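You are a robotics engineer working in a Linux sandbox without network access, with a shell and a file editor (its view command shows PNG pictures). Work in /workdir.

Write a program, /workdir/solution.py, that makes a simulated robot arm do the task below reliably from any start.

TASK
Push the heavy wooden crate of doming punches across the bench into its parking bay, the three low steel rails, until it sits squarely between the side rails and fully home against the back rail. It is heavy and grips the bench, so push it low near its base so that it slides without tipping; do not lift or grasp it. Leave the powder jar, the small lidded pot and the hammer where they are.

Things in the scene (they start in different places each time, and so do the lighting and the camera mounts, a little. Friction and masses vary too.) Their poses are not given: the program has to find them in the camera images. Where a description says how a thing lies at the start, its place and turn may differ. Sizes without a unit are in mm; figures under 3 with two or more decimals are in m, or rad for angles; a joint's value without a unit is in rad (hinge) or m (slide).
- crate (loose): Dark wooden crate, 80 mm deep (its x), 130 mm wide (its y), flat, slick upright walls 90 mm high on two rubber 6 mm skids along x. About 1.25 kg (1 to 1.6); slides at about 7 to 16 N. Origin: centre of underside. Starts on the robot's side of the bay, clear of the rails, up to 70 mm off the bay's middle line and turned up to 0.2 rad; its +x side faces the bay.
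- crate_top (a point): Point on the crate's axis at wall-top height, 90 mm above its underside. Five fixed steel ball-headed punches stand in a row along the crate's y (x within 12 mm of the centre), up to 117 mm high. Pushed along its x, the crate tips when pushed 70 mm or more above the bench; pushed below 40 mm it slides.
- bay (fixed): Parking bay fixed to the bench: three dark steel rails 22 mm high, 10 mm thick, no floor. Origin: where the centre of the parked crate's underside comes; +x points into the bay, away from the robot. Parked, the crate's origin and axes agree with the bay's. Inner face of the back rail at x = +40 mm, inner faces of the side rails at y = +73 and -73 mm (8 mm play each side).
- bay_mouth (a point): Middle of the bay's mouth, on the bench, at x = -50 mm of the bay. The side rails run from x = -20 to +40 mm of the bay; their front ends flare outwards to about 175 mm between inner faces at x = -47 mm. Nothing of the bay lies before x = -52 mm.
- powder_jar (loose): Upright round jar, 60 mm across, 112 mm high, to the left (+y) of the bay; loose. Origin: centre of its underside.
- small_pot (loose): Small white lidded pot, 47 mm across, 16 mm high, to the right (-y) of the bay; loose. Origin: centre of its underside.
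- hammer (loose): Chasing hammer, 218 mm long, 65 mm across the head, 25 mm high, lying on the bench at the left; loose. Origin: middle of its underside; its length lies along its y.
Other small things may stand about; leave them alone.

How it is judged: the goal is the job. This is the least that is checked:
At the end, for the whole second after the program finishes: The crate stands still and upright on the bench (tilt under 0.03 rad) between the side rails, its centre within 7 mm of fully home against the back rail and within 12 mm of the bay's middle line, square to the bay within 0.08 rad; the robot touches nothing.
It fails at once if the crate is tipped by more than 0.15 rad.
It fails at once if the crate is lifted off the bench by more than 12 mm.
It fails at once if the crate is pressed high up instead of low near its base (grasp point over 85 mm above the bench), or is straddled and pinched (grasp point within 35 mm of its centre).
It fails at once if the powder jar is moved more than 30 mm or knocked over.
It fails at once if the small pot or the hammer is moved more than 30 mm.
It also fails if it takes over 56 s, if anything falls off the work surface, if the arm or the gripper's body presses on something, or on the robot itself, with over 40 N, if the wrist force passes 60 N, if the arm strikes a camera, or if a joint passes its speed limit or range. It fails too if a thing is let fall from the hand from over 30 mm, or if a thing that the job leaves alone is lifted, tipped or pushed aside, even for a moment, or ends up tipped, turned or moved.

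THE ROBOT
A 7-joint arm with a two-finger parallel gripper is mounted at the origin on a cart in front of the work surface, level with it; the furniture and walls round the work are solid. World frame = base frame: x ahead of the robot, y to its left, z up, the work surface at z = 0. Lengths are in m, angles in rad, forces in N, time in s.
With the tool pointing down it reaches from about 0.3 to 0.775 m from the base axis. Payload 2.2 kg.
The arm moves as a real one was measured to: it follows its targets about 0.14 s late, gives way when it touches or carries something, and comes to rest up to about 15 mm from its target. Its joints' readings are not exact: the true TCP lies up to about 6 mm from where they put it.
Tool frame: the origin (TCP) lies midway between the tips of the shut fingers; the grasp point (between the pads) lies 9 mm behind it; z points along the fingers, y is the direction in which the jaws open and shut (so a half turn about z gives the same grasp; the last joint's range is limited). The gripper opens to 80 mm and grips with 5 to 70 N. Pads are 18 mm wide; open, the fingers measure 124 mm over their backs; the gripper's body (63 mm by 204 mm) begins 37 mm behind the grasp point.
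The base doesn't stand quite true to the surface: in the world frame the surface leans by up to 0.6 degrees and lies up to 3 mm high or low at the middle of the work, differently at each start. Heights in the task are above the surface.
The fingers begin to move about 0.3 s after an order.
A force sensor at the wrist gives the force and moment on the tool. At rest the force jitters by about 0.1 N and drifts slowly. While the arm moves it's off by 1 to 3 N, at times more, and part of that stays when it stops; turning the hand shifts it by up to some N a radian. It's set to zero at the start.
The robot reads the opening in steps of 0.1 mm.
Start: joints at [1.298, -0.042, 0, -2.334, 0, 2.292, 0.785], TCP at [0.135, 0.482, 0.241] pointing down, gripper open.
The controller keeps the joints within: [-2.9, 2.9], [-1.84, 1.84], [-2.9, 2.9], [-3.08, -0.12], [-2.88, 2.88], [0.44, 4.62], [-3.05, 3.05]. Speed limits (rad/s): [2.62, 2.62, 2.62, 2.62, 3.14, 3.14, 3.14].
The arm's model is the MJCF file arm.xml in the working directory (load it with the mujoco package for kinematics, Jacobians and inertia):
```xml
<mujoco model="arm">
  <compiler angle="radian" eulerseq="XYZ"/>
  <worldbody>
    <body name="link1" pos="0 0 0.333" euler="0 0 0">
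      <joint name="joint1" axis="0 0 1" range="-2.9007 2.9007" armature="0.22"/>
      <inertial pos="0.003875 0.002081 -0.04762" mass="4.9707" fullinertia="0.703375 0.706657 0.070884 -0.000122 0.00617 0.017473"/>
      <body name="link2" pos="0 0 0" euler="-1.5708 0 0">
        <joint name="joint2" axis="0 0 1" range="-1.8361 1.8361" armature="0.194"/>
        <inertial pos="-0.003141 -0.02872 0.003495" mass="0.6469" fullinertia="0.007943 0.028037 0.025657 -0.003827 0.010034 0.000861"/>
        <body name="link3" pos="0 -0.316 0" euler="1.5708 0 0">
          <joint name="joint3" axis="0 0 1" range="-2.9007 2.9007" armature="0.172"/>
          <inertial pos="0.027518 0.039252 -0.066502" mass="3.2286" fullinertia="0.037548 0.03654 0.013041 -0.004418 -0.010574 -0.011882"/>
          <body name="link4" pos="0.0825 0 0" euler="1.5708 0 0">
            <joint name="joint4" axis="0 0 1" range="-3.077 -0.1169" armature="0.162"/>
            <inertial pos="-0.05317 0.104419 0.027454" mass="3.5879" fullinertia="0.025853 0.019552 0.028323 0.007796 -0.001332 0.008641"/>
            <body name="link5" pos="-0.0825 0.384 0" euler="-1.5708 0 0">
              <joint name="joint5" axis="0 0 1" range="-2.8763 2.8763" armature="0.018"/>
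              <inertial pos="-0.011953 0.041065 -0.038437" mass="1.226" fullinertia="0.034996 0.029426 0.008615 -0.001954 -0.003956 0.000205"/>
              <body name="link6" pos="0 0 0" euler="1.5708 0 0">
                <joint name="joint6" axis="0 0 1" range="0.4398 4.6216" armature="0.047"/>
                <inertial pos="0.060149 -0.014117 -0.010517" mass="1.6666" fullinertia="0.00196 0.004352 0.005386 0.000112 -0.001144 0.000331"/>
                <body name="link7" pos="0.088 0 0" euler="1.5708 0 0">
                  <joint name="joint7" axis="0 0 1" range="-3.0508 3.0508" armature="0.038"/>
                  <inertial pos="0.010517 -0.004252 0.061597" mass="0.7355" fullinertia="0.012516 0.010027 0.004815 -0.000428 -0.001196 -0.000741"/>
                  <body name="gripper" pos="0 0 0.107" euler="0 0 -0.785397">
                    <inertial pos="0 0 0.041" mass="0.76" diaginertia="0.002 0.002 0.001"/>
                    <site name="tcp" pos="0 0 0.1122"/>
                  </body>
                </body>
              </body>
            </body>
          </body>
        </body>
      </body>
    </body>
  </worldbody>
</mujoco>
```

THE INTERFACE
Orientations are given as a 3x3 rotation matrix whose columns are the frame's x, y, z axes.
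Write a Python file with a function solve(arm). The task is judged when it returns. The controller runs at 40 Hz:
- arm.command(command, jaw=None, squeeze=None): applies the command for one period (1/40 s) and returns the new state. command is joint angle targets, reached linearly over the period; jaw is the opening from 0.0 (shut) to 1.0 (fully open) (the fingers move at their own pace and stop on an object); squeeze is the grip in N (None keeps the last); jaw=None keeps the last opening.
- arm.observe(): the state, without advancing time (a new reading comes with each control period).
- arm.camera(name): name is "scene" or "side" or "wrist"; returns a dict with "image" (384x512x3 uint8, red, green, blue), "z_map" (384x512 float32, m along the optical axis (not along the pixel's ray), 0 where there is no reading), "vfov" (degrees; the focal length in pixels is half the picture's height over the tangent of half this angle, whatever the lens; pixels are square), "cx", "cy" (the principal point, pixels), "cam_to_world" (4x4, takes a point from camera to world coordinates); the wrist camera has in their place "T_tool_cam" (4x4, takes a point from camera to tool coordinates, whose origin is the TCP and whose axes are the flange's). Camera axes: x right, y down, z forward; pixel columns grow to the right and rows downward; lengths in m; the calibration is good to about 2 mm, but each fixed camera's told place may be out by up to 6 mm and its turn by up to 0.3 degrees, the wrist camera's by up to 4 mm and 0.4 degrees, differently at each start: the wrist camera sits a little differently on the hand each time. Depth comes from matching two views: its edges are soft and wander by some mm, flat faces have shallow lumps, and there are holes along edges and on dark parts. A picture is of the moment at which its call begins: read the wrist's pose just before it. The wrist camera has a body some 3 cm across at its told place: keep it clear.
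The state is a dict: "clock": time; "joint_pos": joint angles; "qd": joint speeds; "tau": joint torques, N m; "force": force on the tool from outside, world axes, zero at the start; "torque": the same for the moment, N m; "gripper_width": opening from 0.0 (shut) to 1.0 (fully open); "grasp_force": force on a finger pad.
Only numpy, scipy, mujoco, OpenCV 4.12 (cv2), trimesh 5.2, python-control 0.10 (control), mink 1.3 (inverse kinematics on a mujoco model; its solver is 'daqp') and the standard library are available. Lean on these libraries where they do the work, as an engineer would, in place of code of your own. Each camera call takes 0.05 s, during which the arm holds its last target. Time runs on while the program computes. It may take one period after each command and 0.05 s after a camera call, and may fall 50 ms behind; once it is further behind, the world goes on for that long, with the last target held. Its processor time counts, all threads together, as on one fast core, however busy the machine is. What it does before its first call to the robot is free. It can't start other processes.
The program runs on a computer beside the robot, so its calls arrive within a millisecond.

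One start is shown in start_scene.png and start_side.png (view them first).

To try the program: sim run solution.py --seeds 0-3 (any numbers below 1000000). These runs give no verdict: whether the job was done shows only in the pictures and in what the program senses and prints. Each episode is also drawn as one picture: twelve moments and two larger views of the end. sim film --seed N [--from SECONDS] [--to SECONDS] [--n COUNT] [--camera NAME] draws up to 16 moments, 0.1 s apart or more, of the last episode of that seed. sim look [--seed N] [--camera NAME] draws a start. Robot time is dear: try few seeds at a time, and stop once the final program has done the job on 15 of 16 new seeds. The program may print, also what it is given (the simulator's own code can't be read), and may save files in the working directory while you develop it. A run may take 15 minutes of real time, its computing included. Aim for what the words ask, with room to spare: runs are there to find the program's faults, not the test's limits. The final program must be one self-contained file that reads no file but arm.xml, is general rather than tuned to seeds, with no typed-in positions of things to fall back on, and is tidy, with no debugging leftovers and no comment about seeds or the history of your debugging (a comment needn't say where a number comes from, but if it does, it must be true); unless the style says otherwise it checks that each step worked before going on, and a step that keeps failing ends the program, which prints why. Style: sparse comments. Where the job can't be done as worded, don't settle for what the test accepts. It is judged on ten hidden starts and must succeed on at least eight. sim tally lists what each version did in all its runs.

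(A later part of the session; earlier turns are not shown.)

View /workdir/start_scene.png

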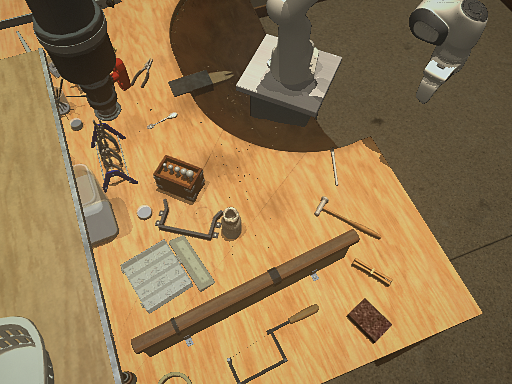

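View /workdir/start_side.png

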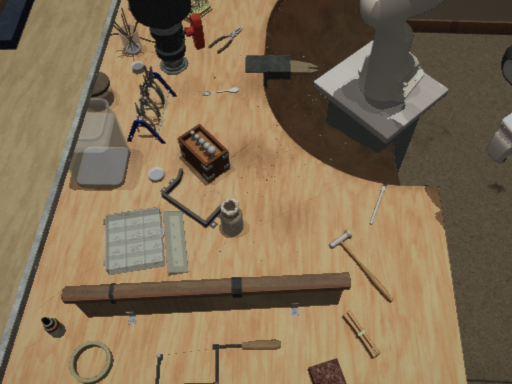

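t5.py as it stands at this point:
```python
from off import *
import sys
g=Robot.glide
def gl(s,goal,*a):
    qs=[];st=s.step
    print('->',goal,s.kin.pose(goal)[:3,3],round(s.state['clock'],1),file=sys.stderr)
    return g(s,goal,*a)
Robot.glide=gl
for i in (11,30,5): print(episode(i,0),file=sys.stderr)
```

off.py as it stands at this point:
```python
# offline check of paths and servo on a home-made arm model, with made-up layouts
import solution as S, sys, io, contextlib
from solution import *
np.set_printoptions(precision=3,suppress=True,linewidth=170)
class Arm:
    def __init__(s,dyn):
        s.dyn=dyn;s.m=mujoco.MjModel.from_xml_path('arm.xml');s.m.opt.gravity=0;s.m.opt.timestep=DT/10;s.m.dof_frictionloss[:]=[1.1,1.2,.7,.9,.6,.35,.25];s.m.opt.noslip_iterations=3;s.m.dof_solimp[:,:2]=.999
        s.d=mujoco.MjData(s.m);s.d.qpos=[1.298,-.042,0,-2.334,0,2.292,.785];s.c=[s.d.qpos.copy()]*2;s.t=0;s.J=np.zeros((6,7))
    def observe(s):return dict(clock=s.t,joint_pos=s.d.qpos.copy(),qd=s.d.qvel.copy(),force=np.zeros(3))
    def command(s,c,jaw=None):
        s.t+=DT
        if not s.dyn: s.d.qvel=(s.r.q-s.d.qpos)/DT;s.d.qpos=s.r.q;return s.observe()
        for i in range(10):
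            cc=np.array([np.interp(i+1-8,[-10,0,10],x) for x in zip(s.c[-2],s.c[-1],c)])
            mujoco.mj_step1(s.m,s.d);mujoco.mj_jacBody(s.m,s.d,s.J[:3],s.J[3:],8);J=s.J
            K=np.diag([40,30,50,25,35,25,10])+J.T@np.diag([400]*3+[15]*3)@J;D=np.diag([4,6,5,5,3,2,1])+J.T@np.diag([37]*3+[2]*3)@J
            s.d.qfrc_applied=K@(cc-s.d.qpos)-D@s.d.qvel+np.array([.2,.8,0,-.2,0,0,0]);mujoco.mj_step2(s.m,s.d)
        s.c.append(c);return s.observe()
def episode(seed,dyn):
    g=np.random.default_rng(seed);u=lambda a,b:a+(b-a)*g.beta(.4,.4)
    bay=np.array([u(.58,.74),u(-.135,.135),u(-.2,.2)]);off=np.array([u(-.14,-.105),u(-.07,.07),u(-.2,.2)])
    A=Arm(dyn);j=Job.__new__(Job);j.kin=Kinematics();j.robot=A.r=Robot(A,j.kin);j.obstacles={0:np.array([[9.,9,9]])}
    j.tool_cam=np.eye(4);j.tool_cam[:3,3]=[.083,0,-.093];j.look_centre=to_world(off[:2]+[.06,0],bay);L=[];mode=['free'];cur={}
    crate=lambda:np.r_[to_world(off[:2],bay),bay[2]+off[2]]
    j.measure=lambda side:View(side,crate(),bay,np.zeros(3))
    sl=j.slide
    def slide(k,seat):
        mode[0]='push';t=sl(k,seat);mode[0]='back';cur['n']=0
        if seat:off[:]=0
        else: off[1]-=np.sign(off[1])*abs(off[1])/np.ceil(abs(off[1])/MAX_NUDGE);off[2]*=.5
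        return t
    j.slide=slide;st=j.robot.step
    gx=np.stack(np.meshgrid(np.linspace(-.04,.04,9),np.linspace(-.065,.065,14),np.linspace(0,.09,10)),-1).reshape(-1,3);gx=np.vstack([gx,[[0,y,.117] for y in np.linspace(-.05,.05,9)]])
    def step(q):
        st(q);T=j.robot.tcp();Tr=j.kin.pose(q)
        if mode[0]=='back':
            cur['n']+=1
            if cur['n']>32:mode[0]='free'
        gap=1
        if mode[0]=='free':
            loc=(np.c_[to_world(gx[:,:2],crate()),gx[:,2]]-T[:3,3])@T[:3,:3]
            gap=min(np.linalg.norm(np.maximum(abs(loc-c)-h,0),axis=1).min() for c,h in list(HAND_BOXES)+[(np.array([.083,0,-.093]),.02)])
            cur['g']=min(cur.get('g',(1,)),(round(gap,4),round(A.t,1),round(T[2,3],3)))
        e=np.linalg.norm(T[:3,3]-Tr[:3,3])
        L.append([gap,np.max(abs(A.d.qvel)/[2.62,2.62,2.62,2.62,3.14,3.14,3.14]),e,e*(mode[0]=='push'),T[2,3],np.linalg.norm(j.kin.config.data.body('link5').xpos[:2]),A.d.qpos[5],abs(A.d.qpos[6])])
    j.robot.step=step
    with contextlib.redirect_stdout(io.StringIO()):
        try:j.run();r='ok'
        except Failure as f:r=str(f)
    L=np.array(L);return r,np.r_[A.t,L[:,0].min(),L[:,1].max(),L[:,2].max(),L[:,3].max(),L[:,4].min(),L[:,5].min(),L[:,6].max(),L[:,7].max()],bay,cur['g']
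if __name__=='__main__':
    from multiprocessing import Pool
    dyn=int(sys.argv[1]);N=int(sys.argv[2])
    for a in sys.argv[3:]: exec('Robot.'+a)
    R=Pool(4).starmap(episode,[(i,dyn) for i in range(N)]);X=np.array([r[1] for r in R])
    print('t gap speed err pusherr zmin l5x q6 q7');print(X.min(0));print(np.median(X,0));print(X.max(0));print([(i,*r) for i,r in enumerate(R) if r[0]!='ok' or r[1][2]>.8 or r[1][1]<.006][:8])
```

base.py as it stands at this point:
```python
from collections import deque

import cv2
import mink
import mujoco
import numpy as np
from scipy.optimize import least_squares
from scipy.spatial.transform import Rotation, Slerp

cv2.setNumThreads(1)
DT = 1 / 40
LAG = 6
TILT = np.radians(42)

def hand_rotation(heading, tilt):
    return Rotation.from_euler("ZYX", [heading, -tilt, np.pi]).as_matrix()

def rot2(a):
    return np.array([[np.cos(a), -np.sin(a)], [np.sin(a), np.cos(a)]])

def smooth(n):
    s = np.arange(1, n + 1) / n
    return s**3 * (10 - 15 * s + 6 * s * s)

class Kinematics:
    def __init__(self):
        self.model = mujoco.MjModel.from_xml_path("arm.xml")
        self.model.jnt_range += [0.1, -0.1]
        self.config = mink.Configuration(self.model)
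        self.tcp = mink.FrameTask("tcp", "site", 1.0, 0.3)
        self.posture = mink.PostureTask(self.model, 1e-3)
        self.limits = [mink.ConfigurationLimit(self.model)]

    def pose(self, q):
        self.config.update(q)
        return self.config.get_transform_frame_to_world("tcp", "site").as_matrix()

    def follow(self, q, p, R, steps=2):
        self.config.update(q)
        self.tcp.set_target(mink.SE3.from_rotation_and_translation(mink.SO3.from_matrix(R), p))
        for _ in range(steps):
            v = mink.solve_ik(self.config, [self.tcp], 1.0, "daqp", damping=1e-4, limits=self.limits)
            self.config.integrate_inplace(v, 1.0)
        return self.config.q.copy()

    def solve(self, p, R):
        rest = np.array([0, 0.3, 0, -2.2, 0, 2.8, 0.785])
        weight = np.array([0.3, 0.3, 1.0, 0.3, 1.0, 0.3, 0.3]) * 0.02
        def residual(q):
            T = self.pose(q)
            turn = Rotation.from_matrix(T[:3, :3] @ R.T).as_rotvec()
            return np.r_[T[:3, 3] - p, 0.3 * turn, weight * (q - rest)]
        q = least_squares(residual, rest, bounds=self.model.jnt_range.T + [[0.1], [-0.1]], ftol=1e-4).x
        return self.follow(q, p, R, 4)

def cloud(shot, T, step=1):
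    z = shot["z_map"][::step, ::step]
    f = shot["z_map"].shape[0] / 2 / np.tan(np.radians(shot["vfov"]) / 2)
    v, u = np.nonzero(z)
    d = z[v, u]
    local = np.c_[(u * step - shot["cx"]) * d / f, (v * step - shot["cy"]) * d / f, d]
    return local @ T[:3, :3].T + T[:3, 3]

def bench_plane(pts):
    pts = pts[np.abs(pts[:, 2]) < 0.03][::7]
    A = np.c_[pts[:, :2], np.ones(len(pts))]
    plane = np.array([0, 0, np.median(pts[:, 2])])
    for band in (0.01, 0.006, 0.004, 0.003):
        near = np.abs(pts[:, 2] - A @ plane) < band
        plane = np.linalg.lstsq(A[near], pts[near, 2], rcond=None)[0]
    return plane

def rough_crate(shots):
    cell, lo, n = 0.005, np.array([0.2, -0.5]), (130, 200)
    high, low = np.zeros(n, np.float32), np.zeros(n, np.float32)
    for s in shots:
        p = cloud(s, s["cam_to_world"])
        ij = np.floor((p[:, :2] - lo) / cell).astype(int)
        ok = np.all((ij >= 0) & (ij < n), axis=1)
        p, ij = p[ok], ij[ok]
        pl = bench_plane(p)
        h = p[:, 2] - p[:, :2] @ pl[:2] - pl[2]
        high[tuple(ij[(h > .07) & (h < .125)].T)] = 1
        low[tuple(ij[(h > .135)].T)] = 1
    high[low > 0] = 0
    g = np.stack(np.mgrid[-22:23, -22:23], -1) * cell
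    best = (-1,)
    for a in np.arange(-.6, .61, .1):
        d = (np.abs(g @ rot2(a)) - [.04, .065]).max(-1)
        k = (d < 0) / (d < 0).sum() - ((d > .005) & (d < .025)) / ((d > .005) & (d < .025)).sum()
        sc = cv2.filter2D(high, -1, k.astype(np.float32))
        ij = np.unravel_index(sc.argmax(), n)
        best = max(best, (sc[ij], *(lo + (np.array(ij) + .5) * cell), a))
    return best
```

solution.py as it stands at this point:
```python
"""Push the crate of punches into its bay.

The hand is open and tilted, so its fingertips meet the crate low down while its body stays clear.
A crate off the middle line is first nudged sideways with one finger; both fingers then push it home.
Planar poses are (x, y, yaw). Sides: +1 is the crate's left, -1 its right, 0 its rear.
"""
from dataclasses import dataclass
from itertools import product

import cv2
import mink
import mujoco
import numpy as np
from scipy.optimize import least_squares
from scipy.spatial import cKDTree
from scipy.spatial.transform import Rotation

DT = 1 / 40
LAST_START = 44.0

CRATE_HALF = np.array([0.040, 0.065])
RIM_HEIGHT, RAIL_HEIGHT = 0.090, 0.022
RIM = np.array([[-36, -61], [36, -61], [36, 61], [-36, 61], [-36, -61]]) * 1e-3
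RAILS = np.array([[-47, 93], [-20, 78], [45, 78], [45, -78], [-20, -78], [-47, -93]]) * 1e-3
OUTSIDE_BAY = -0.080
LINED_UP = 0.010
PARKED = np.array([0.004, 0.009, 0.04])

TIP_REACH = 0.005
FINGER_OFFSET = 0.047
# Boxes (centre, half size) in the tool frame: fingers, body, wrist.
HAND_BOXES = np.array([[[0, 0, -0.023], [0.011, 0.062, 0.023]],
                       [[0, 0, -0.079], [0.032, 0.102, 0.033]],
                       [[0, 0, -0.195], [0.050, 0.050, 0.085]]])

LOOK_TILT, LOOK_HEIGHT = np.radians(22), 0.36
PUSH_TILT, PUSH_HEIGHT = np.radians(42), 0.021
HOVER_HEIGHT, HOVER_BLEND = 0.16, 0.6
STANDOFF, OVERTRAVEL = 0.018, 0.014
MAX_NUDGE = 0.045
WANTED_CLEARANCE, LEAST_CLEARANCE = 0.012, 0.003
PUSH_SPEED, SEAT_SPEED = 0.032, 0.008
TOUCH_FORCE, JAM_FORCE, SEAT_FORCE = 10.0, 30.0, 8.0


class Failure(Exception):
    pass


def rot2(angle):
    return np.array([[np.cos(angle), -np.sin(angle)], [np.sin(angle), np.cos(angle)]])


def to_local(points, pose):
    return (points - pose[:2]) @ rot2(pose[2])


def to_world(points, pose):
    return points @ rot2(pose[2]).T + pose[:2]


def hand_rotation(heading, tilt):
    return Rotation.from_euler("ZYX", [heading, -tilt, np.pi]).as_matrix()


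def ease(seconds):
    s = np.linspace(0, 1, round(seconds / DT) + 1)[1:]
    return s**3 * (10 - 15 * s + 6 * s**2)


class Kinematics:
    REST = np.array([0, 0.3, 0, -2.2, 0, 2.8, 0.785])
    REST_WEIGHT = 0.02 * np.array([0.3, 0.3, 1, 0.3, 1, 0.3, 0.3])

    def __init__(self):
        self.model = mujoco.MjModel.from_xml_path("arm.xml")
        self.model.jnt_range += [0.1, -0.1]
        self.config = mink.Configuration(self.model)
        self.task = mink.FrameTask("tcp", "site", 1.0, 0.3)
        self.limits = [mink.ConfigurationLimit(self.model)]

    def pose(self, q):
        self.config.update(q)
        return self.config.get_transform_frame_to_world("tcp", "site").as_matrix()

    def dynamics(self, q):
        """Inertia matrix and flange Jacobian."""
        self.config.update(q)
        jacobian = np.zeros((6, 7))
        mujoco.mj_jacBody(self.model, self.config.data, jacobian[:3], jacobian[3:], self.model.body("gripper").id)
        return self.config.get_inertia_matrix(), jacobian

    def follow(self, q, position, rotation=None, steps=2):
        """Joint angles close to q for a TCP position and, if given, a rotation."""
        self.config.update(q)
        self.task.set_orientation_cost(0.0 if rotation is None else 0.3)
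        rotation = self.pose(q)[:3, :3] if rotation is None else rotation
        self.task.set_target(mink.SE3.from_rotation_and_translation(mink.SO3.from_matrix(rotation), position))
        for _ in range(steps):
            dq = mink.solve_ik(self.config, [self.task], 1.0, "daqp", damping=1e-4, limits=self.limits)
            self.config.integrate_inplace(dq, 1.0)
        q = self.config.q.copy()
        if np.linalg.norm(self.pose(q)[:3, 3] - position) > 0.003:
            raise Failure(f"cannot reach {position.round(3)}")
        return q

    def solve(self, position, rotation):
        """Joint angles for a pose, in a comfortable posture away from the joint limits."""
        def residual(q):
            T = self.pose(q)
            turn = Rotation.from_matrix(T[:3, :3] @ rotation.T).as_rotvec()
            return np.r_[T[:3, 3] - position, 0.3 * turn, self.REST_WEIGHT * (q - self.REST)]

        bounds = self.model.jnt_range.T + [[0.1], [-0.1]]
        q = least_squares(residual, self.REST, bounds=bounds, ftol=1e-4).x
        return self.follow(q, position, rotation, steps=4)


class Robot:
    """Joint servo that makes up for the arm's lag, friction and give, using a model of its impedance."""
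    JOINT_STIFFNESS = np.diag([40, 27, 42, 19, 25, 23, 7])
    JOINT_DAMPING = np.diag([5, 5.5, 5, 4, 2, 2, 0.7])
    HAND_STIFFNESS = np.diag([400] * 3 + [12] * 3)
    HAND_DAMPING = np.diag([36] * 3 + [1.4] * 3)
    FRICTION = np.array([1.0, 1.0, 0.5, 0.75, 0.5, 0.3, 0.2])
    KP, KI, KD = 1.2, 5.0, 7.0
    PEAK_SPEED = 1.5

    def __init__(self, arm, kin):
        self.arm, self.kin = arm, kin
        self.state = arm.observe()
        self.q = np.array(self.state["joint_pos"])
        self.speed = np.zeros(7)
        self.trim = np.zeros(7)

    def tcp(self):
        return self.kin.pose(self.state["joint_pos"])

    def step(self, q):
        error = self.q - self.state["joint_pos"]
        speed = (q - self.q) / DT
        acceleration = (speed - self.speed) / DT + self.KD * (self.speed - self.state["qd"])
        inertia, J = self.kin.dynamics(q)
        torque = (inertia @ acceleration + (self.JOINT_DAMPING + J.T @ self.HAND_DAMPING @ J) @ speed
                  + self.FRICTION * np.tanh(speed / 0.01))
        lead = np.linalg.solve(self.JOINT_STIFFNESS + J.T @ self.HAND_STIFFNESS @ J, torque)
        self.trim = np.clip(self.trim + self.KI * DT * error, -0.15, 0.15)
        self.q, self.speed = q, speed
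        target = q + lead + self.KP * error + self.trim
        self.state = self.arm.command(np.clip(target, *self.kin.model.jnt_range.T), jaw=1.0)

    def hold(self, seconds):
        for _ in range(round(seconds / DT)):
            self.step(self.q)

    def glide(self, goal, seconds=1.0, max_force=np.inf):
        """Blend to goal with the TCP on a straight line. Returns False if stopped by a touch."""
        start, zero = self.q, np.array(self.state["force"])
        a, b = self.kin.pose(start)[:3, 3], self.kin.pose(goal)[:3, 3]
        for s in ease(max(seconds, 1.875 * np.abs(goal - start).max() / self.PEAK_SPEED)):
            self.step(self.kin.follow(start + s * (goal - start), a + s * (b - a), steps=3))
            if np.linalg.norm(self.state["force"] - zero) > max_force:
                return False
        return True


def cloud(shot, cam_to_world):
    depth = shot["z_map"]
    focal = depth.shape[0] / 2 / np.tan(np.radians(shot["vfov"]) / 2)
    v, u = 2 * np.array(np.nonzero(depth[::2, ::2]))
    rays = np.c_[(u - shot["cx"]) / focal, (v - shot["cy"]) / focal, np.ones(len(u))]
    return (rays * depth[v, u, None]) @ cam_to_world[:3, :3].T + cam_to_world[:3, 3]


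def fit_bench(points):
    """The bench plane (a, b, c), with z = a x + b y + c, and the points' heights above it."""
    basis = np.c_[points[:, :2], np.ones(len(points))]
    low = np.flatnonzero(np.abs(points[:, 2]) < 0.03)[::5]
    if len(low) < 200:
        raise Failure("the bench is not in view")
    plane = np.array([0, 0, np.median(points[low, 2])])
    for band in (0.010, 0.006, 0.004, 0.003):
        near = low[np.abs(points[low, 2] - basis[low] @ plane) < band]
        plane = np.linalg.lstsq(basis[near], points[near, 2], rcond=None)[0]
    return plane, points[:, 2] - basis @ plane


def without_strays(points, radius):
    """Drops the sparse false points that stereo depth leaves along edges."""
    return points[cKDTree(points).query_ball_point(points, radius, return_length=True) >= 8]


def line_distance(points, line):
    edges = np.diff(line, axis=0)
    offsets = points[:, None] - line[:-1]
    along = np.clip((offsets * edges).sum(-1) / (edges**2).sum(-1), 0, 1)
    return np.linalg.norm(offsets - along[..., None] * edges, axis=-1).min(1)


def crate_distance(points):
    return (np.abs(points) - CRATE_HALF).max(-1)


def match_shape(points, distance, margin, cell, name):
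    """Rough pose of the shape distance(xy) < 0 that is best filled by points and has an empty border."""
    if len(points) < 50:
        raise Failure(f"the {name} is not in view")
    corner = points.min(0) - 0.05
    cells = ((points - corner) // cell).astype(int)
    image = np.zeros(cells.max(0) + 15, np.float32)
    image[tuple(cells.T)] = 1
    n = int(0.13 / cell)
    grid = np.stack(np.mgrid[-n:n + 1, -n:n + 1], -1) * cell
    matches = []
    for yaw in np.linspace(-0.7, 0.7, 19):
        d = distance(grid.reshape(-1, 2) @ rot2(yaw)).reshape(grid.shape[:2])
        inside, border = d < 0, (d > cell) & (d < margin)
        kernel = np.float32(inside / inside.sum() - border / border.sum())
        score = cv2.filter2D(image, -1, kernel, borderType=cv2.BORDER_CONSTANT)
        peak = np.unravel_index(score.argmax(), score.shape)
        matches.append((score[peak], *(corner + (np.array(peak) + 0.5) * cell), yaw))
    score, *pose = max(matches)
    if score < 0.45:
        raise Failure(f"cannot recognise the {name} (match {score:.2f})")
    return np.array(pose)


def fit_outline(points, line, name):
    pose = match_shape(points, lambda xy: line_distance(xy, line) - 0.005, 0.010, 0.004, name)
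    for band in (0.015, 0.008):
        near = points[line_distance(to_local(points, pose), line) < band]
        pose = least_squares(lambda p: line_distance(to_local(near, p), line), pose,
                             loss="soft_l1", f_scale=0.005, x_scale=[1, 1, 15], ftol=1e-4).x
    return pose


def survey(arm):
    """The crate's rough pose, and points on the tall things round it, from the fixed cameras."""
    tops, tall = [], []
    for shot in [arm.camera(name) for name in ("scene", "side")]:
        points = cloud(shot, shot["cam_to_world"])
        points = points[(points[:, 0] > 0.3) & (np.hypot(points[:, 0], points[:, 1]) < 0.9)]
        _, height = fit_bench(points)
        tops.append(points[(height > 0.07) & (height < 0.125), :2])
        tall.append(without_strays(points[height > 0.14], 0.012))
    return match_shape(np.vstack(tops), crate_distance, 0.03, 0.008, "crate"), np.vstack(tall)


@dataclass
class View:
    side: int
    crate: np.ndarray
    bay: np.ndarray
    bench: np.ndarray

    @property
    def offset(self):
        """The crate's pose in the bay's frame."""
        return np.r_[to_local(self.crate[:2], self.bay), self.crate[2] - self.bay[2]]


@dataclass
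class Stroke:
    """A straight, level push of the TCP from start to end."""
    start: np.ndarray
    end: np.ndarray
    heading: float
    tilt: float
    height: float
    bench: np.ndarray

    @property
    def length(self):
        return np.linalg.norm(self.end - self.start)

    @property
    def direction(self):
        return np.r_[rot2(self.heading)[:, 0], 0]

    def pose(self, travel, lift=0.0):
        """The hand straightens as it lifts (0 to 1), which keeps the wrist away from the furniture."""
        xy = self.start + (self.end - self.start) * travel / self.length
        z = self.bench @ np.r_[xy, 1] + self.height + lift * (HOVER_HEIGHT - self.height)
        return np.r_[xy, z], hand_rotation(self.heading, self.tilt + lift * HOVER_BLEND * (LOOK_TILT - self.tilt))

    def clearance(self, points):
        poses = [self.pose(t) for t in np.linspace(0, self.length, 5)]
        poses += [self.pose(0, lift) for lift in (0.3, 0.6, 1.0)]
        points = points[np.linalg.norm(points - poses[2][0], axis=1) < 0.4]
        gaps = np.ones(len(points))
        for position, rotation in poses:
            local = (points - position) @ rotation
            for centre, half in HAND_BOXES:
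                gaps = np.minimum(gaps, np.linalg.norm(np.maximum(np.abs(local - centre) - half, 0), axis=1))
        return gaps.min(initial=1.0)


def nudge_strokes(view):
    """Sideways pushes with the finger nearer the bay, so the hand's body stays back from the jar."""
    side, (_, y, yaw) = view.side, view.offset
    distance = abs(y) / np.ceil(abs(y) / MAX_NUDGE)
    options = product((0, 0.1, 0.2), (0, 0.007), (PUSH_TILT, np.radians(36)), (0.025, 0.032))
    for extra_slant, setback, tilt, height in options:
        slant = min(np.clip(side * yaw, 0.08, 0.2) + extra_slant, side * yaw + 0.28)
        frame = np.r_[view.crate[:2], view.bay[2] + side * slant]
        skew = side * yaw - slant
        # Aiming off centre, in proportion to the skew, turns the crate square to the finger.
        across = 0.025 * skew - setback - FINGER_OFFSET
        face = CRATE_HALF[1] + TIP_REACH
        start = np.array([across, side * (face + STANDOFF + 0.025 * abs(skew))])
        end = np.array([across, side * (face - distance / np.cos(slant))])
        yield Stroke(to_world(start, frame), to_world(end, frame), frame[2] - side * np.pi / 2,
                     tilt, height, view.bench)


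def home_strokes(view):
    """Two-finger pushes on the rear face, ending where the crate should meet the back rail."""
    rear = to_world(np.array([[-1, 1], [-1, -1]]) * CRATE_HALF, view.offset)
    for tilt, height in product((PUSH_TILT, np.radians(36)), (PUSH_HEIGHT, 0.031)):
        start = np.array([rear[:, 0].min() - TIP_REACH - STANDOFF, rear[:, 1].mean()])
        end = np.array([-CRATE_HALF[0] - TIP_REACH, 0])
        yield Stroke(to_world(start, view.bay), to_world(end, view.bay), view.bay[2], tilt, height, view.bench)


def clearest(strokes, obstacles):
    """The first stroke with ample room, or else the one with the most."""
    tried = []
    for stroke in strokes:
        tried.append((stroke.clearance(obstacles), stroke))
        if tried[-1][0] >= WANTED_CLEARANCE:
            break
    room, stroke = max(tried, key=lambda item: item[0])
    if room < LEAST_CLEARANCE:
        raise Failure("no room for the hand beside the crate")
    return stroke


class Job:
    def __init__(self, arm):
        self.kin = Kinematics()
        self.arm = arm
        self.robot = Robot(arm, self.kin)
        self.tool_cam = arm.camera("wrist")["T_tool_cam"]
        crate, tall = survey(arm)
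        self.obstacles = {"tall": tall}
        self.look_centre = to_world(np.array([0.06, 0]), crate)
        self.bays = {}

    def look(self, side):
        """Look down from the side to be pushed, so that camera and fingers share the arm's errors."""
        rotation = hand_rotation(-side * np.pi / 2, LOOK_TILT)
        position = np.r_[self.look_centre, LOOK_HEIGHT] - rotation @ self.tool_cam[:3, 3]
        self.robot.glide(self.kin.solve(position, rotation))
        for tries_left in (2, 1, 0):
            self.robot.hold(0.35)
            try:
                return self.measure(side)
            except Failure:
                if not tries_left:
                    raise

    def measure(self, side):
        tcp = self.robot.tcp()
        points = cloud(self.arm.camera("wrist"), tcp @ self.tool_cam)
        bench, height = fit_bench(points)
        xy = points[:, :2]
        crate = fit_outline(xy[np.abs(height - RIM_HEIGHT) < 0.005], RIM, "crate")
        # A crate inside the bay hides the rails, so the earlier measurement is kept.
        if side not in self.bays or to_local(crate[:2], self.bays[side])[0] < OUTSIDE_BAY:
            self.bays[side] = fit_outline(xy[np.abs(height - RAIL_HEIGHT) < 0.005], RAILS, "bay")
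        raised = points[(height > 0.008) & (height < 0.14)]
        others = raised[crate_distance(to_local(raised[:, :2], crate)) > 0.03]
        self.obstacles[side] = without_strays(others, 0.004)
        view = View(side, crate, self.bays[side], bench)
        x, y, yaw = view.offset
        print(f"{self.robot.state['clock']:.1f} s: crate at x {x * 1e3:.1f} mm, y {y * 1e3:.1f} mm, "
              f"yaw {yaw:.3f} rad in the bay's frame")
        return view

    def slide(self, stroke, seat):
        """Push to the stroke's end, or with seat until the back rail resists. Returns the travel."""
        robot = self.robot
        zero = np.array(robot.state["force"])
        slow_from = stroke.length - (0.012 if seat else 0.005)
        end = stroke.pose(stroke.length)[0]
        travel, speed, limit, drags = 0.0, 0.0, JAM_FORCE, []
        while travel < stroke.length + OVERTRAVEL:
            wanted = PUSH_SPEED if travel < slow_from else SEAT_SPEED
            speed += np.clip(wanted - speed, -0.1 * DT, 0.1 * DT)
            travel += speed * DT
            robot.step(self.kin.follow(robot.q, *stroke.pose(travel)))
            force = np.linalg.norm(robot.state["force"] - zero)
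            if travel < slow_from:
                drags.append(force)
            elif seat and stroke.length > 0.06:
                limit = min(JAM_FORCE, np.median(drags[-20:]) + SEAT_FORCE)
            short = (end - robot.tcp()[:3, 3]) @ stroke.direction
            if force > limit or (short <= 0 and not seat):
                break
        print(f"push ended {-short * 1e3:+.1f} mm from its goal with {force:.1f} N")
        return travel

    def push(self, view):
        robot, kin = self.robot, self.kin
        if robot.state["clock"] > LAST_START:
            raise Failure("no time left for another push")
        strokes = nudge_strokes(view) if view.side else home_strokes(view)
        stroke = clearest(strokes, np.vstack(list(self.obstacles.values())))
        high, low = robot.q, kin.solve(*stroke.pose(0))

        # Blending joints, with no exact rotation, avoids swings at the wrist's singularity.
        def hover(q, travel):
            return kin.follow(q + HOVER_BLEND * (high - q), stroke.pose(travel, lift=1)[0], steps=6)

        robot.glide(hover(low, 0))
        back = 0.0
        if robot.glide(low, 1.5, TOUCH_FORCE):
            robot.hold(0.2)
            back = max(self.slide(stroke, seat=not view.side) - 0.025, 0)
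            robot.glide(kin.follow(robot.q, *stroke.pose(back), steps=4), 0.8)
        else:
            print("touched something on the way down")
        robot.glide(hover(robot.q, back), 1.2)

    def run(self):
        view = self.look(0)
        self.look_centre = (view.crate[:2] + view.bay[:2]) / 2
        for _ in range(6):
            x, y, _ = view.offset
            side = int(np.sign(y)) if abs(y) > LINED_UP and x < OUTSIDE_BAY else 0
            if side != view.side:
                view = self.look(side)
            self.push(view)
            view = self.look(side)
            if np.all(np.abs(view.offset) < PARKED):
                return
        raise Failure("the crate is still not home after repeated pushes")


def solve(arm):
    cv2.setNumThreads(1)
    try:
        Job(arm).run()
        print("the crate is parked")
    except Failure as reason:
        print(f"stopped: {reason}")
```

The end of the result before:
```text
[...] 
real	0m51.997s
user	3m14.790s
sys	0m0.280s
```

```bash
cd /workdir; python - <<'E'
s=open('solution.py').read()
s=s.replace("HOVER_HEIGHT, HOVER_BLEND = 0.16, 0.6","HOVER_HEIGHT, HOVER_BACK, HOVER_BLEND = 0.16, 0.035, 0.6")
s=s.replace('''        """The hand straightens as it lifts (0 to 1), which keeps the wrist away from the furniture."""
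''','''        """TCP position and rotation; as lift goes from 0 to 1 the hand rises, backs off and straightens."""
''').replace("* travel / self.length\n","* travel / self.length - lift * HOVER_BACK * self.direction[:2]\n")
s=s.replace('''        for s in ease(max(seconds, 1.875 * np.abs(goal - start).max() / self.PEAK_SPEED)):
            self.step(self.kin.follow(start + s * (goal - start), a + s * (b - a), steps=3))
''','''        knots = np.linspace(0, 1, 11)
        path = CubicSpline(knots, [self.kin.follow(start + s * (goal - start), a + s * (b - a), steps=4)
                                   for s in knots])
        fastest = np.abs(np.diff(path(ease(1.0)), axis=0)).max() / DT
        for q in path(ease(max(seconds, fastest / self.PEAK_SPEED))):
            self.step(q)
''').replace("from scipy.optimize","from scipy.interpolate import CubicSpline\nfrom scipy.optimize")
s=s.replace("PEAK_SPEED = 1.5","PEAK_SPEED = 1.6")
open('solution.py','w').write(s)
t=open('off.py').read()
t=t.replace("        L.append(","        cur['v']=max(cur.get('v',(0,)),(round(abs(A.d.qvel).max(),2),round(A.t,1),mode[0]))\n        L.append(").replace("cur['g']\nif","cur['g'],cur['v']\nif").replace("r[1][2]>.8","r[1][2]>.7")
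open('off.py','w').write(t)
E
export OMP_NUM_THREADS=1 OPENBLAS_NUM_THREADS=1; time python off.py 0 240; python off.py 1 24
```

```text
t gap speed err pusherr zmin l5x q6 q7
[14.275  0.     0.605  0.     0.     0.021  0.171  3.615  0.785]
[35.4    0.008  0.612  0.     0.     0.021  0.274  3.989  1.736]
[40.35   0.008  0.619  0.     0.     0.021  0.38   4.361  2.9  ]
[(11, 'ok', array([31.15 ,  0.   ,  0.612,  0.   ,  0.   ,  0.021,  0.235,  3.902,  1.28 ]), array([ 0.585,  0.135, -0.196]), (np.float64(0.0002), 7.1, np.float64(0.079)), (np.float64(1.6), 15.8, 'free')), (20, 'ok', array([31.225,  0.   ,  0.615,  0.   ,  0.   ,  0.021,  0.251,  3.869,  2.617]), array([ 0.616, -0.128,  0.195]), (np.float64(0.0001), 7.4, np.float64(0.078)), (np.float64(1.61), 7.5, 'free')), (87, 'ok', array([37.275,  0.005,  0.613,  0.   ,  0.   ,  0.021,  0.267,  3.932,  2.643]), array([ 0.63 , -0.116,  0.154]), (np.float64(0.0053), 7.0, np.float64(0.067)), (np.float64(1.61), 18.9, 'free')), (91, 'ok', array([39.425,  0.004,  0.615,  0.   ,  0.   ,  0.021,  0.236,  3.982,  1.203]), array([ 0.588,  0.116, -0.178]), (np.float64(0.0043), 16.0, np.float64(0.073)), (np.float64(1.61), 20.5, 'free')), (98, 'ok', array([40.35 ,  0.002,  0.614,  0.   ,  0.   ,  0.021,  0.235,  3.92 ,  2.662]), array([ 0.585, -0.127,  0.196]), (np.float64(0.002), 16.7, np.float64(0.081)), (np.float64(1.61), 21.4, 'free')), (112, 'ok', array([38.475,  0.   ,  0.617,  0.   ,  0.   ,  0.021,  0.249,  3.871,  1.223]), array([ 0.581,  0.135, -0.196]), (np.float64(0.0), 6.8, np.float64(0.09)), (np.float64(1.62), 11.4, 'free')), (208, 'ok', array([37.375,  0.004,  0.616,  0.   ,  0.   ,  0.021,  0.236,  3.998,  1.149]), array([ 0.593,  0.086, -0.194]), (np.float64(0.0037), 6.7, np.float64(0.068)), (np.float64(1.61), 23.1, 'free')), (209, 'ok', array([38.75 ,  0.   ,  0.619,  0.   ,  0.   ,  0.021,  0.258,  3.855,  1.213]), array([ 0.603,  0.135, -0.194]), (np.float64(0.0), 6.9, np.float64(0.075)), (np.float64(1.62), 20.1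, 'free'))]
t gap speed err pusherr zmin l5x q6 q7
[15.4    0.     0.614  0.004  0.001  0.02   0.194  3.639  0.84 ]
[35.025  0.008  0.62   0.004  0.001  0.02   0.315  3.93   2.153]
[37.6    0.008  0.663  0.008  0.002  0.02   0.359  4.274  2.877]
[(11, 'ok', array([31.1  ,  0.   ,  0.659,  0.005,  0.001,  0.02 ,  0.235,  3.905,  1.284]), array([ 0.585,  0.135, -0.196]), (np.float64(0.0), 7.0, np.float64(0.082)), (np.float64(1.73), 7.3, 'free')), (20, 'ok', array([31.2  ,  0.   ,  0.663,  0.004,  0.001,  0.02 ,  0.251,  3.873,  2.622]), array([ 0.616, -0.128,  0.195]), (np.float64(0.0), 7.3, np.float64(0.085)), (np.float64(1.74), 7.5, 'free'))]

real	0m40.871s
user	2m32.648s
sys	0m0.219s
```

```bash
cd /workdir; python - <<'E'
s=open('solution.py').read()
a=s.index('    def follow(self');b=s.index('    def solve(self')
s=s[:a]+'''    def pull(self, q, position, rotation, steps, damping):
        self.config.update(q)
        self.task.set_target(mink.SE3.from_rotation_and_translation(mink.SO3.from_matrix(rotation), position))
        for _ in range(steps):
            dq = mink.solve_ik(self.config, [self.task], 1.0, "daqp", damping=damping, limits=self.limits)
            self.config.integrate_inplace(dq, 1.0)
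        return self.config.q.copy()

    def follow(self, q, position, rotation, steps=2):
        """Joint angles close to q for a pose."""
        q = self.pull(q, position, rotation, steps, 1e-4)
        if np.linalg.norm(self.pose(q)[:3, 3] - position) > 0.003:
            raise Failure(f"cannot reach {position.round(3)}")
        return q

    def blend(self, start, goal):
        """Joint path over 0..1 that keeps the TCP near a straight line, damped against singularities."""
        a, b = self.pose(start), self.pose(goal)
        turn = Slerp([0, 1], Rotation.from_matrix([a[:3, :3], b[:3, :3]]))
        knots = np.linspace(0, 1, 11)
        return CubicSpline(knots, [self.pull(start + s * (goal - start), (a + s * (b - a))[:3, 3],
                                             turn(s).as_matrix(), 4, 0.01) for s in knots])

'''+s[b:]
a=s.index('        start, zero = self.q');b=s.index('        fastest =')
s=s[:a]+'''        path, zero = self.kin.blend(self.q, goal), np.array(self.state["force"])
'''+s[b:]
s=s.replace('"""Blend to goal with the TCP on a straight line. Returns','"""Move smoothly to the joint angles goal. Returns')
s=s.replace("import Rotation","import Rotation, Slerp")
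s=s.replace("        # Blending joints, with no exact rotation, avoids swings at the wrist's singularity.\n","")
s=s.replace("return kin.follow(q + HOVER_BLEND * (high - q), stroke.pose(travel, lift=1)[0], steps=6)","return kin.pull(q + HOVER_BLEND * (high - q), *stroke.pose(travel, lift=1), 4, 0.01)")
open('solution.py','w').write(s)
E
export OMP_NUM_THREADS=1 OPENBLAS_NUM_THREADS=1; time python off.py 0 240; python off.py 1 24
```

```text
t gap speed err pusherr zmin l5x q6 q7
[14.275  0.002  0.605  0.     0.     0.021  0.171  3.615  0.793]
[35.712  0.008  0.612  0.     0.     0.021  0.261  3.989  1.736]
[50.775  0.008  0.623  0.     0.     0.021  0.372  4.361  2.965]
[(66, 'ok', array([30.675,  0.004,  0.611,  0.   ,  0.   ,  0.021,  0.172,  4.356,  2.952]), array([ 0.581, -0.084, -0.19 ]), (np.float64(0.0036), 18.8, np.float64(0.084)), (np.float64(1.61), 15.5, 'free')), (116, 'ok', array([30.525,  0.004,  0.609,  0.   ,  0.   ,  0.021,  0.173,  4.344,  2.952]), array([ 0.583, -0.027, -0.127]), (np.float64(0.0039), 18.7, np.float64(0.087)), (np.float64(1.6), 15.6, 'free')), (132, 'ok', array([36.75 ,  0.003,  0.607,  0.   ,  0.   ,  0.021,  0.171,  4.348,  2.952]), array([0.582, 0.051, 0.181]), (np.float64(0.003), 24.7, np.float64(0.086)), (np.float64(1.6), 21.8, 'free')), (141, 'ok', array([30.4  ,  0.002,  0.613,  0.   ,  0.   ,  0.021,  0.171,  4.35 ,  2.953]), array([ 0.58 , -0.018,  0.064]), (np.float64(0.0023), 18.6, np.float64(0.083)), (np.float64(1.61), 11.8, 'free')), (142, 'ok', array([37.325,  0.005,  0.608,  0.   ,  0.   ,  0.021,  0.176,  4.349,  1.836]), array([ 0.583, -0.018, -0.065]), (np.float64(0.0051), 25.6, np.float64(0.086)), (np.float64(1.6), 22.6, 'free')), (229, 'ok', array([36.525,  0.003,  0.609,  0.   ,  0.   ,  0.021,  0.172,  4.361,  2.951]), array([0.58, 0.07, 0.14]), (np.float64(0.0025), 24.7, np.float64(0.085)), (np.float64(1.61), 21.8, 'free'))]
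t gap speed err pusherr zmin l5x q6 q7
[15.4    0.008  0.612  0.004  0.001  0.02   0.194  3.638  0.84 ]
[35.912  0.008  0.622  0.005  0.001  0.02   0.274  3.929  2.299]
[44.125  0.008  0.706  0.008  0.002  0.02   0.351  4.275  2.954]
[(11, 'ok', array([38.45 ,  0.008,  0.706,  0.005,  0.001,  0.02 ,  0.226,  3.902,  1.645]), array([ 0.585,  0.135, -0.196]), (np.float64(0.0078), 35.9, np.float64(0.021)), (np.float64(1.85), 37.5, 'free'))]

real	0m38.161s
user	2m23.623s
sys	0m0.260s
```

```bash
cd /workdir; python - <<'E'
s=open('solution.py').read()
s=s.replace("            return kin.pull(q + HOVER_BLEND * (high - q), *stroke.pose(travel, lift=1), 4, 0.01)","""            between = q + HOVER_BLEND * (high - q)
            return kin.pull(between, stroke.pose(travel, lift=1)[0], kin.pose(between)[:3, :3], 4, 0.01)""")
open('solution.py','w').write(s)
t=open('off.py').read()
t=t.replace("        gap=1\n","        gap=1;cur['zh']=0\n").replace("r[1][1]<.006","r[1][1]<.006 or r[1][0]>42")
open('off.py','w').write(t)
E
export OMP_NUM_THREADS=1 OPENBLAS_NUM_THREADS=1; time python off.py 0 240; python off.py 1 24
```

```text
t gap speed err pusherr zmin l5x q6 q7
[14.275  0.001  0.605  0.     0.     0.021  0.171  3.615  0.793]
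[35.65   0.008  0.611  0.     0.     0.021  0.261  3.989  1.736]
[45.9    0.008  0.623  0.     0.     0.021  0.369  4.361  2.954]
[(32, 'ok', array([29.525,  0.005,  0.613,  0.   ,  0.   ,  0.021,  0.177,  4.333,  1.824]), array([0.586, 0.026, 0.126]), (np.float64(0.0046), 17.7, np.float64(0.086)), (np.float64(1.61), 14.6, 'free')), (66, 'ok', array([30.425,  0.001,  0.611,  0.   ,  0.   ,  0.021,  0.172,  4.356,  2.952]), array([ 0.581, -0.084, -0.19 ]), (np.float64(0.0014), 18.5, np.float64(0.084)), (np.float64(1.61), 15.3, 'free')), (85, 'ok', array([39.45 ,  0.004,  0.619,  0.   ,  0.   ,  0.021,  0.175,  4.301,  1.477]), array([ 0.58 , -0.005, -0.173]), (np.float64(0.0036), 27.5, np.float64(0.088)), (np.float64(1.62), 20.6, 'free')), (91, 'ok', array([44.   ,  0.008,  0.62 ,  0.   ,  0.   ,  0.021,  0.231,  3.982,  1.356]), array([ 0.588,  0.116, -0.178]), (np.float64(0.0078), 41.5, np.float64(0.021)), (np.float64(1.62), 24.5, 'free')), (98, 'ok', array([45.9  ,  0.008,  0.623,  0.   ,  0.   ,  0.021,  0.226,  3.92 ,  2.914]), array([ 0.585, -0.127,  0.196]), (np.float64(0.0079), 43.4, np.float64(0.021)), (np.float64(1.63), 26.3, 'free')), (112, 'ok', array([43.8  ,  0.008,  0.623,  0.   ,  0.   ,  0.021,  0.248,  3.871,  1.252]), array([ 0.581,  0.135, -0.196]), (np.float64(0.0078), 41.3, np.float64(0.021)), (np.float64(1.63), 7.9, 'free')), (116, 'ok', array([30.   ,  0.002,  0.616,  0.   ,  0.   ,  0.021,  0.173,  4.344,  2.953]), array([ 0.583, -0.027, -0.127]), (np.float64(0.0016), 18.2, np.float64(0.085)), (np.float64(1.61), 11.6, 'free')), (132, 'ok', array([36.75 ,  0.001,  0.607,  0.   ,  0.   ,  0.021,  0.171,  4.348,  2.952]), array([0.582, 0.051, 0.181]), (np.float64(0.0012), 24.8, np.float64(0.083)), (np.float64(1.6), 21.8, 'free'))]
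t gap speed err pusherr zmin l5x q6 q7
[15.4    0.008  0.612  0.004  0.001  0.02   0.194  3.638  0.841]
[35.275  0.008  0.621  0.005  0.001  0.02   0.275  3.93   2.223]
[40.35   0.008  0.748  0.008  0.002  0.02   0.351  4.275  2.951]
[(1, 'ok', array([29.75 ,  0.008,  0.726,  0.004,  0.002,  0.02 ,  0.213,  4.176,  2.926]), array([ 0.581, -0.049,  0.141]), (np.float64(0.0078), 27.2, np.float64(0.02)), (np.float64(1.9), 11.7, 'free')), (11, 'ok', array([34.825,  0.008,  0.73 ,  0.005,  0.001,  0.02 ,  0.231,  3.904,  1.301]), array([ 0.585,  0.135, -0.196]), (np.float64(0.0078), 32.3, np.float64(0.021)), (np.float64(1.91), 14.7, 'free')), (19, 'ok', array([40.35 ,  0.008,  0.748,  0.005,  0.002,  0.02 ,  0.245,  3.949,  1.292]), array([ 0.6  ,  0.129, -0.156]), (np.float64(0.0077), 37.8, np.float64(0.021)), (np.float64(1.96), 12.3, 'free'))]

real	0m34.454s
user	2m11.044s
sys	0m0.206s
```

```bash
cd /workdir; cat > t5.py <<'E'
from off import *
import sys
g=Robot.glide
def gl(s,goal,*a):
    print('->',goal,s.kin.pose(goal)[:3,3],round(s.state['clock'],1),file=sys.stderr)
    if len(a)==2:
        p=s.kin.blend(s.q,goal)
        for k in (0,.2,.4,.6,.8,1):print('      ',p(k),s.kin.pose(p(k))[:3,3],file=sys.stderr)
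    return g(s,goal,*a)
Robot.glide=gl
for i in (66,98): print(episode(i,0),file=sys.stderr)
E
python t5.py
```

```text
-> [-0.032 -0.244 -0.05  -2.704  0.064  2.842  0.644] [ 0.471 -0.038  0.243] 0
-> [ 0.1    0.033 -0.013 -2.248 -0.475  2.19   2.74 ] [ 0.518 -0.014  0.243] 2.2
-> [ 0.746  0.121 -0.39  -2.348 -0.252  2.078  2.868] [0.415 0.108 0.16 ] 5.3
-> [ 1.495  0.862 -0.958 -2.388  0.184  2.436  2.856] [0.412 0.073 0.025] 6.3
       [ 0.746  0.121 -0.39  -2.348 -0.252  2.078  2.868] [0.415 0.108 0.16 ]
       [ 0.917  0.194 -0.55  -2.374 -0.286  2.156  2.936] [0.415 0.101 0.133]
       [ 1.133  0.315 -0.751 -2.39  -0.246  2.241  2.951] [0.415 0.094 0.106]
       [ 1.309  0.479 -0.89  -2.406 -0.145  2.33   2.945] [0.413 0.087 0.079]
       [ 1.43   0.677 -0.956 -2.406  0.026  2.398  2.891] [0.412 0.08  0.052]
       [ 1.495  0.862 -0.958 -2.388  0.184  2.436  2.856] [0.412 0.073 0.025]
-> [ 1.468  0.858 -0.972 -2.446  0.179  2.506  2.819] [0.408 0.041 0.025] 10.1
-> [ 0.716  0.083 -0.424 -2.4   -0.289  2.107  2.83 ] [0.412 0.076 0.16 ] 10.9
-> [ 0.1    0.033 -0.013 -2.248 -0.475  2.19   2.74 ] [ 0.518 -0.014  0.243] 12.2
-> [-0.048 -0.227 -0.07  -2.685  0.096  2.839  0.58 ] [ 0.476 -0.056  0.243] 13.5
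-> [-0.007 -0.116 -0.01  -2.977  0.288  3.314  0.572] [ 0.401 -0.042  0.15 ] 16.8
-> [-0.019  0.767 -0.026 -2.861  0.094  4.356  0.878] [ 0.381 -0.042  0.021] 17.8
       [-0.007 -0.116 -0.01  -2.977  0.288  3.314  0.572] [ 0.401 -0.042  0.15 ]
       [-0.019  0.039 -0.002 -2.977  0.2    3.514  0.679] [ 0.403 -0.041  0.124]
       [-0.058  0.218  0.012 -2.977  0.119  3.753  0.758] [ 0.399 -0.041  0.096]
       [-0.056  0.394 -0.    -2.971  0.089  3.982  0.802] [ 0.389 -0.042  0.073]
       [-0.039  0.585 -0.014 -2.924  0.086  4.182  0.839] [ 0.385 -0.042  0.047]
       [-0.019  0.767 -0.026 -2.861  0.094  4.356  0.878] [ 0.381 -0.042  0.021]
-> [-0.054  0.726 -0.058 -2.506  0.045  3.962  0.849] [ 0.526 -0.074  0.021] 27.1
-> [-0.047  0.077 -0.067 -2.729  0.078  3.326  0.685] [ 0.492 -0.067  0.16 ] 27.9
-> [-0.048 -0.227 -0.07  -2.685  0.096  2.839  0.58 ] [ 0.476 -0.056  0.243] 29.1
('ok', array([30.425,  0.001,  0.611,  0.   ,  0.   ,  0.021,  0.172,  4.356,  2.952]), array([ 0.581, -0.084, -0.19 ]), (np.float64(0.0014), 18.5, np.float64(0.084)), (np.float64(1.61), 15.3, 'free'))
-> [-0.063 -0.262 -0.097 -2.718  0.117  2.835  0.518] [ 0.462 -0.073  0.243] 0
-> [-0.001  0.018 -0.013 -2.274 -0.495  2.235  2.662] [ 0.515 -0.064  0.243] 2.3
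-> [ 0.671 -0.151 -0.505 -2.657 -0.435  2.232  2.691] [0.361 0.024 0.16 ] 5.6
-> [ 1.567  0.875 -0.983 -2.767  0.222  3.008  2.533] [ 0.37  -0.009  0.025] 6.6
       [ 0.671 -0.151 -0.505 -2.657 -0.435  2.232  2.691] [0.361 0.024 0.16 ]
       [ 0.819 -0.084 -0.652 -2.688 -0.591  2.338  2.819] [0.363 0.018 0.132]
       [ 1.17   0.062 -0.993 -2.696 -0.676  2.472  2.913] [0.369 0.012 0.101]
       [ 1.56   0.447 -1.258 -2.76  -0.29   2.748  2.707] [0.369 0.004 0.075]
       [ 1.584  0.691 -1.128 -2.784  0.033  2.901  2.565] [ 0.369 -0.003  0.051]
       [ 1.567  0.875 -0.983 -2.767  0.222  3.008  2.533] [ 0.37  -0.009  0.025]
-> [ 1.458  0.887 -0.975 -2.768  0.2    3.086  2.484] [ 0.379 -0.041  0.025] 12.0
-> [ 0.602 -0.15  -0.525 -2.658 -0.465  2.27   2.638] [ 0.37  -0.007  0.16 ] 12.8
-> [-0.001  0.018 -0.013 -2.274 -0.495  2.235  2.662] [ 0.515 -0.064  0.243] 16.0
-> [ 0.593 -0.152 -0.53  -2.66  -0.455  2.272  2.615] [ 0.369 -0.011  0.16 ] 17.3
-> [ 1.453  0.895 -0.963 -2.769  0.259  3.094  2.434] [ 0.378 -0.044  0.025] 18.3
       [ 0.593 -0.152 -0.53  -2.66  -0.455  2.272  2.615] [ 0.369 -0.011  0.16 ]
       [ 0.733 -0.083 -0.673 -2.69  -0.62   2.384  2.749] [ 0.372 -0.017  0.132]
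       [ 1.115  0.086 -1.045 -2.695 -0.69   2.538  2.834] [ 0.379 -0.024  0.1  ]
       [ 1.476  0.485 -1.263 -2.771 -0.242  2.829  2.592] [ 0.377 -0.031  0.075]
       [ 1.476  0.713 -1.112 -2.789  0.073  2.981  2.459] [ 0.377 -0.038  0.051]
       [ 1.453  0.895 -0.963 -2.769  0.259  3.094  2.434] [ 0.378 -0.044  0.025]
-> [ 1.341  0.905 -0.955 -2.76   0.233  3.165  2.388] [ 0.387 -0.074  0.025] 23.8
-> [ 0.525 -0.143 -0.546 -2.654 -0.476  2.312  2.561] [ 0.378 -0.04   0.16 ] 24.6
-> [-0.001  0.018 -0.013 -2.274 -0.495  2.235  2.662] [ 0.515 -0.064  0.243] 27.7
-> [-0.1   -0.21  -0.122 -2.66   0.186  2.822  0.396] [ 0.473 -0.106  0.243] 29.1
-> [-0.48  -0.167 -0.014 -2.977 -0.203  3.235  0.37 ] [ 0.363 -0.17   0.158] 32.5
-> [-1.047  0.719  0.243 -2.701 -0.71   3.92   0.34 ] [ 0.395 -0.164  0.021] 33.5
       [-0.48  -0.167 -0.014 -2.977 -0.203  3.235  0.37 ] [ 0.363 -0.17   0.158]
       [-0.597  0.013  0.041 -2.96  -0.365  3.455  0.467] [ 0.37  -0.167  0.128]
       [-0.774  0.194  0.135 -2.915 -0.497  3.626  0.488] [ 0.376 -0.166  0.101]
       [-0.885  0.372  0.186 -2.857 -0.566  3.755  0.445] [ 0.382 -0.166  0.075]
       [-0.968  0.548  0.218 -2.786 -0.63   3.854  0.39 ] [ 0.388 -0.165  0.048]
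       [-1.047  0.719  0.243 -2.701 -0.71   3.92   0.34 ] [ 0.395 -0.164  0.021]
-> [-0.849  0.784  0.364 -2.417 -0.496  3.742  0.43 ] [ 0.53  -0.138  0.021] 42.5
-> [-0.381  0.099  0.08  -2.628 -0.082  3.166  0.43 ] [ 0.495 -0.145  0.16 ] 43.3
-> [-0.1   -0.21  -0.122 -2.66   0.186  2.822  0.396] [ 0.473 -0.106  0.243] 44.5
('ok', array([45.9  ,  0.008,  0.623,  0.   ,  0.   ,  0.021,  0.226,  3.92 ,  2.914]), array([ 0.585, -0.127,  0.196]), (np.float64(0.0079), 43.4, np.float64(0.021)), (np.float64(1.63), 26.3, 'free'))
```

```bash
cd /workdir; sed -i 's/mink.FrameTask("tcp", "site", 1.0, 0.3)/mink.FrameTask("tcp", "site", 4.0, 0.3)/' solution.py
export OMP_NUM_THREADS=1 OPENBLAS_NUM_THREADS=1; python off.py 0 240; python off.py 1 24; rm data/l_*; cat solution.py dbg_tail.py > dbg.py; sim run dbg.py --seeds 0,2,5
```

```text
t gap speed err pusherr zmin l5x q6 q7
[14.275  0.008  0.605  0.     0.     0.021  0.171  3.615  0.793]
[35.687  0.008  0.611  0.     0.     0.021  0.261  3.989  1.736]
[48.75   0.008  0.63   0.     0.     0.021  0.369  4.361  2.955]
[(91, 'ok', array([45.825,  0.008,  0.621,  0.   ,  0.   ,  0.021,  0.231,  3.982,  1.387]), array([ 0.588,  0.116, -0.178]), (np.float64(0.0078), 43.3, np.float64(0.021)), (np.float64(1.63), 13.9, 'free')), (98, 'ok', array([48.75 ,  0.008,  0.625,  0.   ,  0.   ,  0.021,  0.226,  3.92 ,  2.954]), array([ 0.585, -0.127,  0.196]), (np.float64(0.0079), 46.2, np.float64(0.021)), (np.float64(1.64), 21.4, 'free')), (112, 'ok', array([46.55 ,  0.008,  0.622,  0.   ,  0.   ,  0.021,  0.248,  3.871,  1.278]), array([ 0.581,  0.135, -0.196]), (np.float64(0.0078), 44.0, np.float64(0.021)), (np.float64(1.64), 27.5, 'free')), (149, 'ok', array([42.5  ,  0.008,  0.621,  0.   ,  0.   ,  0.021,  0.232,  3.982,  2.917]), array([ 0.588, -0.122,  0.156]), (np.float64(0.0079), 40.0, np.float64(0.021)), (np.float64(1.63), 23.6, 'free')), (209, 'ok', array([45.175,  0.008,  0.62 ,  0.   ,  0.   ,  0.021,  0.255,  3.855,  1.272]), array([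 0.603,  0.135, -0.194]), (np.float64(0.0079), 42.6, np.float64(0.021)), (np.float64(1.64), 14.7, 'free'))]
t gap speed err pusherr zmin l5x q6 q7
[15.4    0.008  0.612  0.004  0.001  0.02   0.194  3.638  0.841]
[35.7    0.008  0.619  0.005  0.001  0.02   0.274  3.93   2.226]
[40.925  0.008  0.782  0.01   0.003  0.02   0.351  4.274  2.951]
[(1, 'ok', array([29.825,  0.008,  0.73 ,  0.004,  0.002,  0.02 ,  0.213,  4.177,  2.927]), array([ 0.581, -0.049,  0.141]), (np.float64(0.0078), 27.3, np.float64(0.02)), (np.float64(1.91), 11.8, 'free')), (11, 'ok', array([37.375,  0.008,  0.727,  0.005,  0.001,  0.02 ,  0.231,  3.904,  1.329]), array([ 0.585,  0.135, -0.196]), (np.float64(0.0078), 34.8, np.float64(0.021)), (np.float64(1.9), 16.6, 'free')), (19, 'ok', array([40.925,  0.008,  0.782,  0.005,  0.003,  0.02 ,  0.245,  3.949,  1.311]), array([ 0.6  ,  0.129, -0.156]), (np.float64(0.0077), 38.4, np.float64(0.021)), (np.float64(2.05), 22.2, 'free'))]
seed 0: ran (36.43 s, 0.45 s of it while the program computed)
  peaks (forces smoothed over 0.04 s; joint_speed as a share of its limit): {'wrist_N': 13.85, 'joint_speed': 0.63}
  printed:
    1.9 s: crate at x -113.4 mm, y 56.7 mm, yaw 0.089 rad in the bay's frame
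    4.5 s: crate at x -114.6 mm, y 56.0 mm, yaw 0.098 rad in the bay's frame
      stroke -1.68 0.73 0.025 room 0.034
    push ended +0.0 mm from its goal with 4.1 N
    12.4 s: crate at x -110.3 mm, y 28.9 mm, yaw 0.125 rad in the bay's frame
      stroke -1.65 0.73 0.025 room 0.042
    push ended +0.0 mm from its goal with 3.6 N
    20.4 s: crate at x -105.5 mm, y 1.3 mm, yaw 0.155 rad in the bay's frame
    23.2 s: crate at x -105.0 mm, y 1.6 mm, yaw 0.149 rad in the bay's frame
      stroke -0.2 0.73 0.021 room 0.019
    push ended +2.9 mm from its goal with 13.8 N
    35.1 s: crate at x 0.2 mm, y -0.3 mm, yaw 0.002 rad in the bay's frame
    the crate is parked
    data/l_0.478_0.187.pkl
seed 2: ran (31.37 s, 0.37 s of it while the program computed)
  peaks (forces smoothed over 0.04 s; joint_speed as a share of its limit): {'wrist_N': 13.69, 'joint_speed': 0.62}
  printed:
    2.5 s: crate at x -120.7 mm, y 31.4 mm, yaw -0.176 rad in the bay's frame
    6.0 s: crate at x -120.7 mm, y 31.5 mm, yaw -0.180 rad in the bay's frame
      stroke -1.67 0.73 0.025 room 0.043
    push ended +0.1 mm from its goal with 5.8 N
    14.4 s: crate at x -113.9 mm, y -2.8 mm, yaw -0.093 rad in the bay's frame
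    17.9 s: crate at x -113.8 mm, y -2.8 mm, yaw -0.091 rad in the bay's frame
      stroke -0.18 0.73 0.021 room 0.017
    push ended +2.4 mm from its goal with 13.7 N
    30.0 s: crate at x -0.4 mm, y -1.0 mm, yaw -0.002 rad in the bay's frame
    the crate is parked
    data/l_0.458_0.020.pkl
seed 5: ran (29.27 s, 0.39 s of it while the program computed)
  peaks (forces smoothed over 0.04 s; joint_speed as a share of its limit): {'wrist_N': 14.84, 'joint_speed': 0.62}
  printed:
    2.1 s: crate at x -136.7 mm, y -16.3 mm, yaw -0.184 rad in the bay's frame
    5.1 s: crate at x -136.6 mm, y -16.4 mm, yaw -0.186 rad in the bay's frame
      stroke 1.28 0.73 0.025 room 0.067
    push ended +0.2 mm from its goal with 7.5 N
    12.8 s: crate at x -131.5 mm, y 5.6 mm, yaw -0.194 rad in the bay's frame
    15.8 s: crate at x -131.6 mm, y 4.7 mm, yaw -0.186 rad in the bay's frame
      stroke -0.1 0.73 0.021 room 0.017
    push ended -3.1 mm from its goal with 15.0 N
    27.9 s: crate at x -0.1 mm, y 0.6 mm, yaw 0.004 rad in the bay's frame
    the crate is parked
    data/l_0.506_-0.049.pkl
seed 0 drawn, picture: /workdir/pics/film_33_0.png
seed 2 drawn, picture: /workdir/pics/film_33_2.png
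seed 5 drawn, picture: /workdir/pics/film_33_5.png
3 run
```

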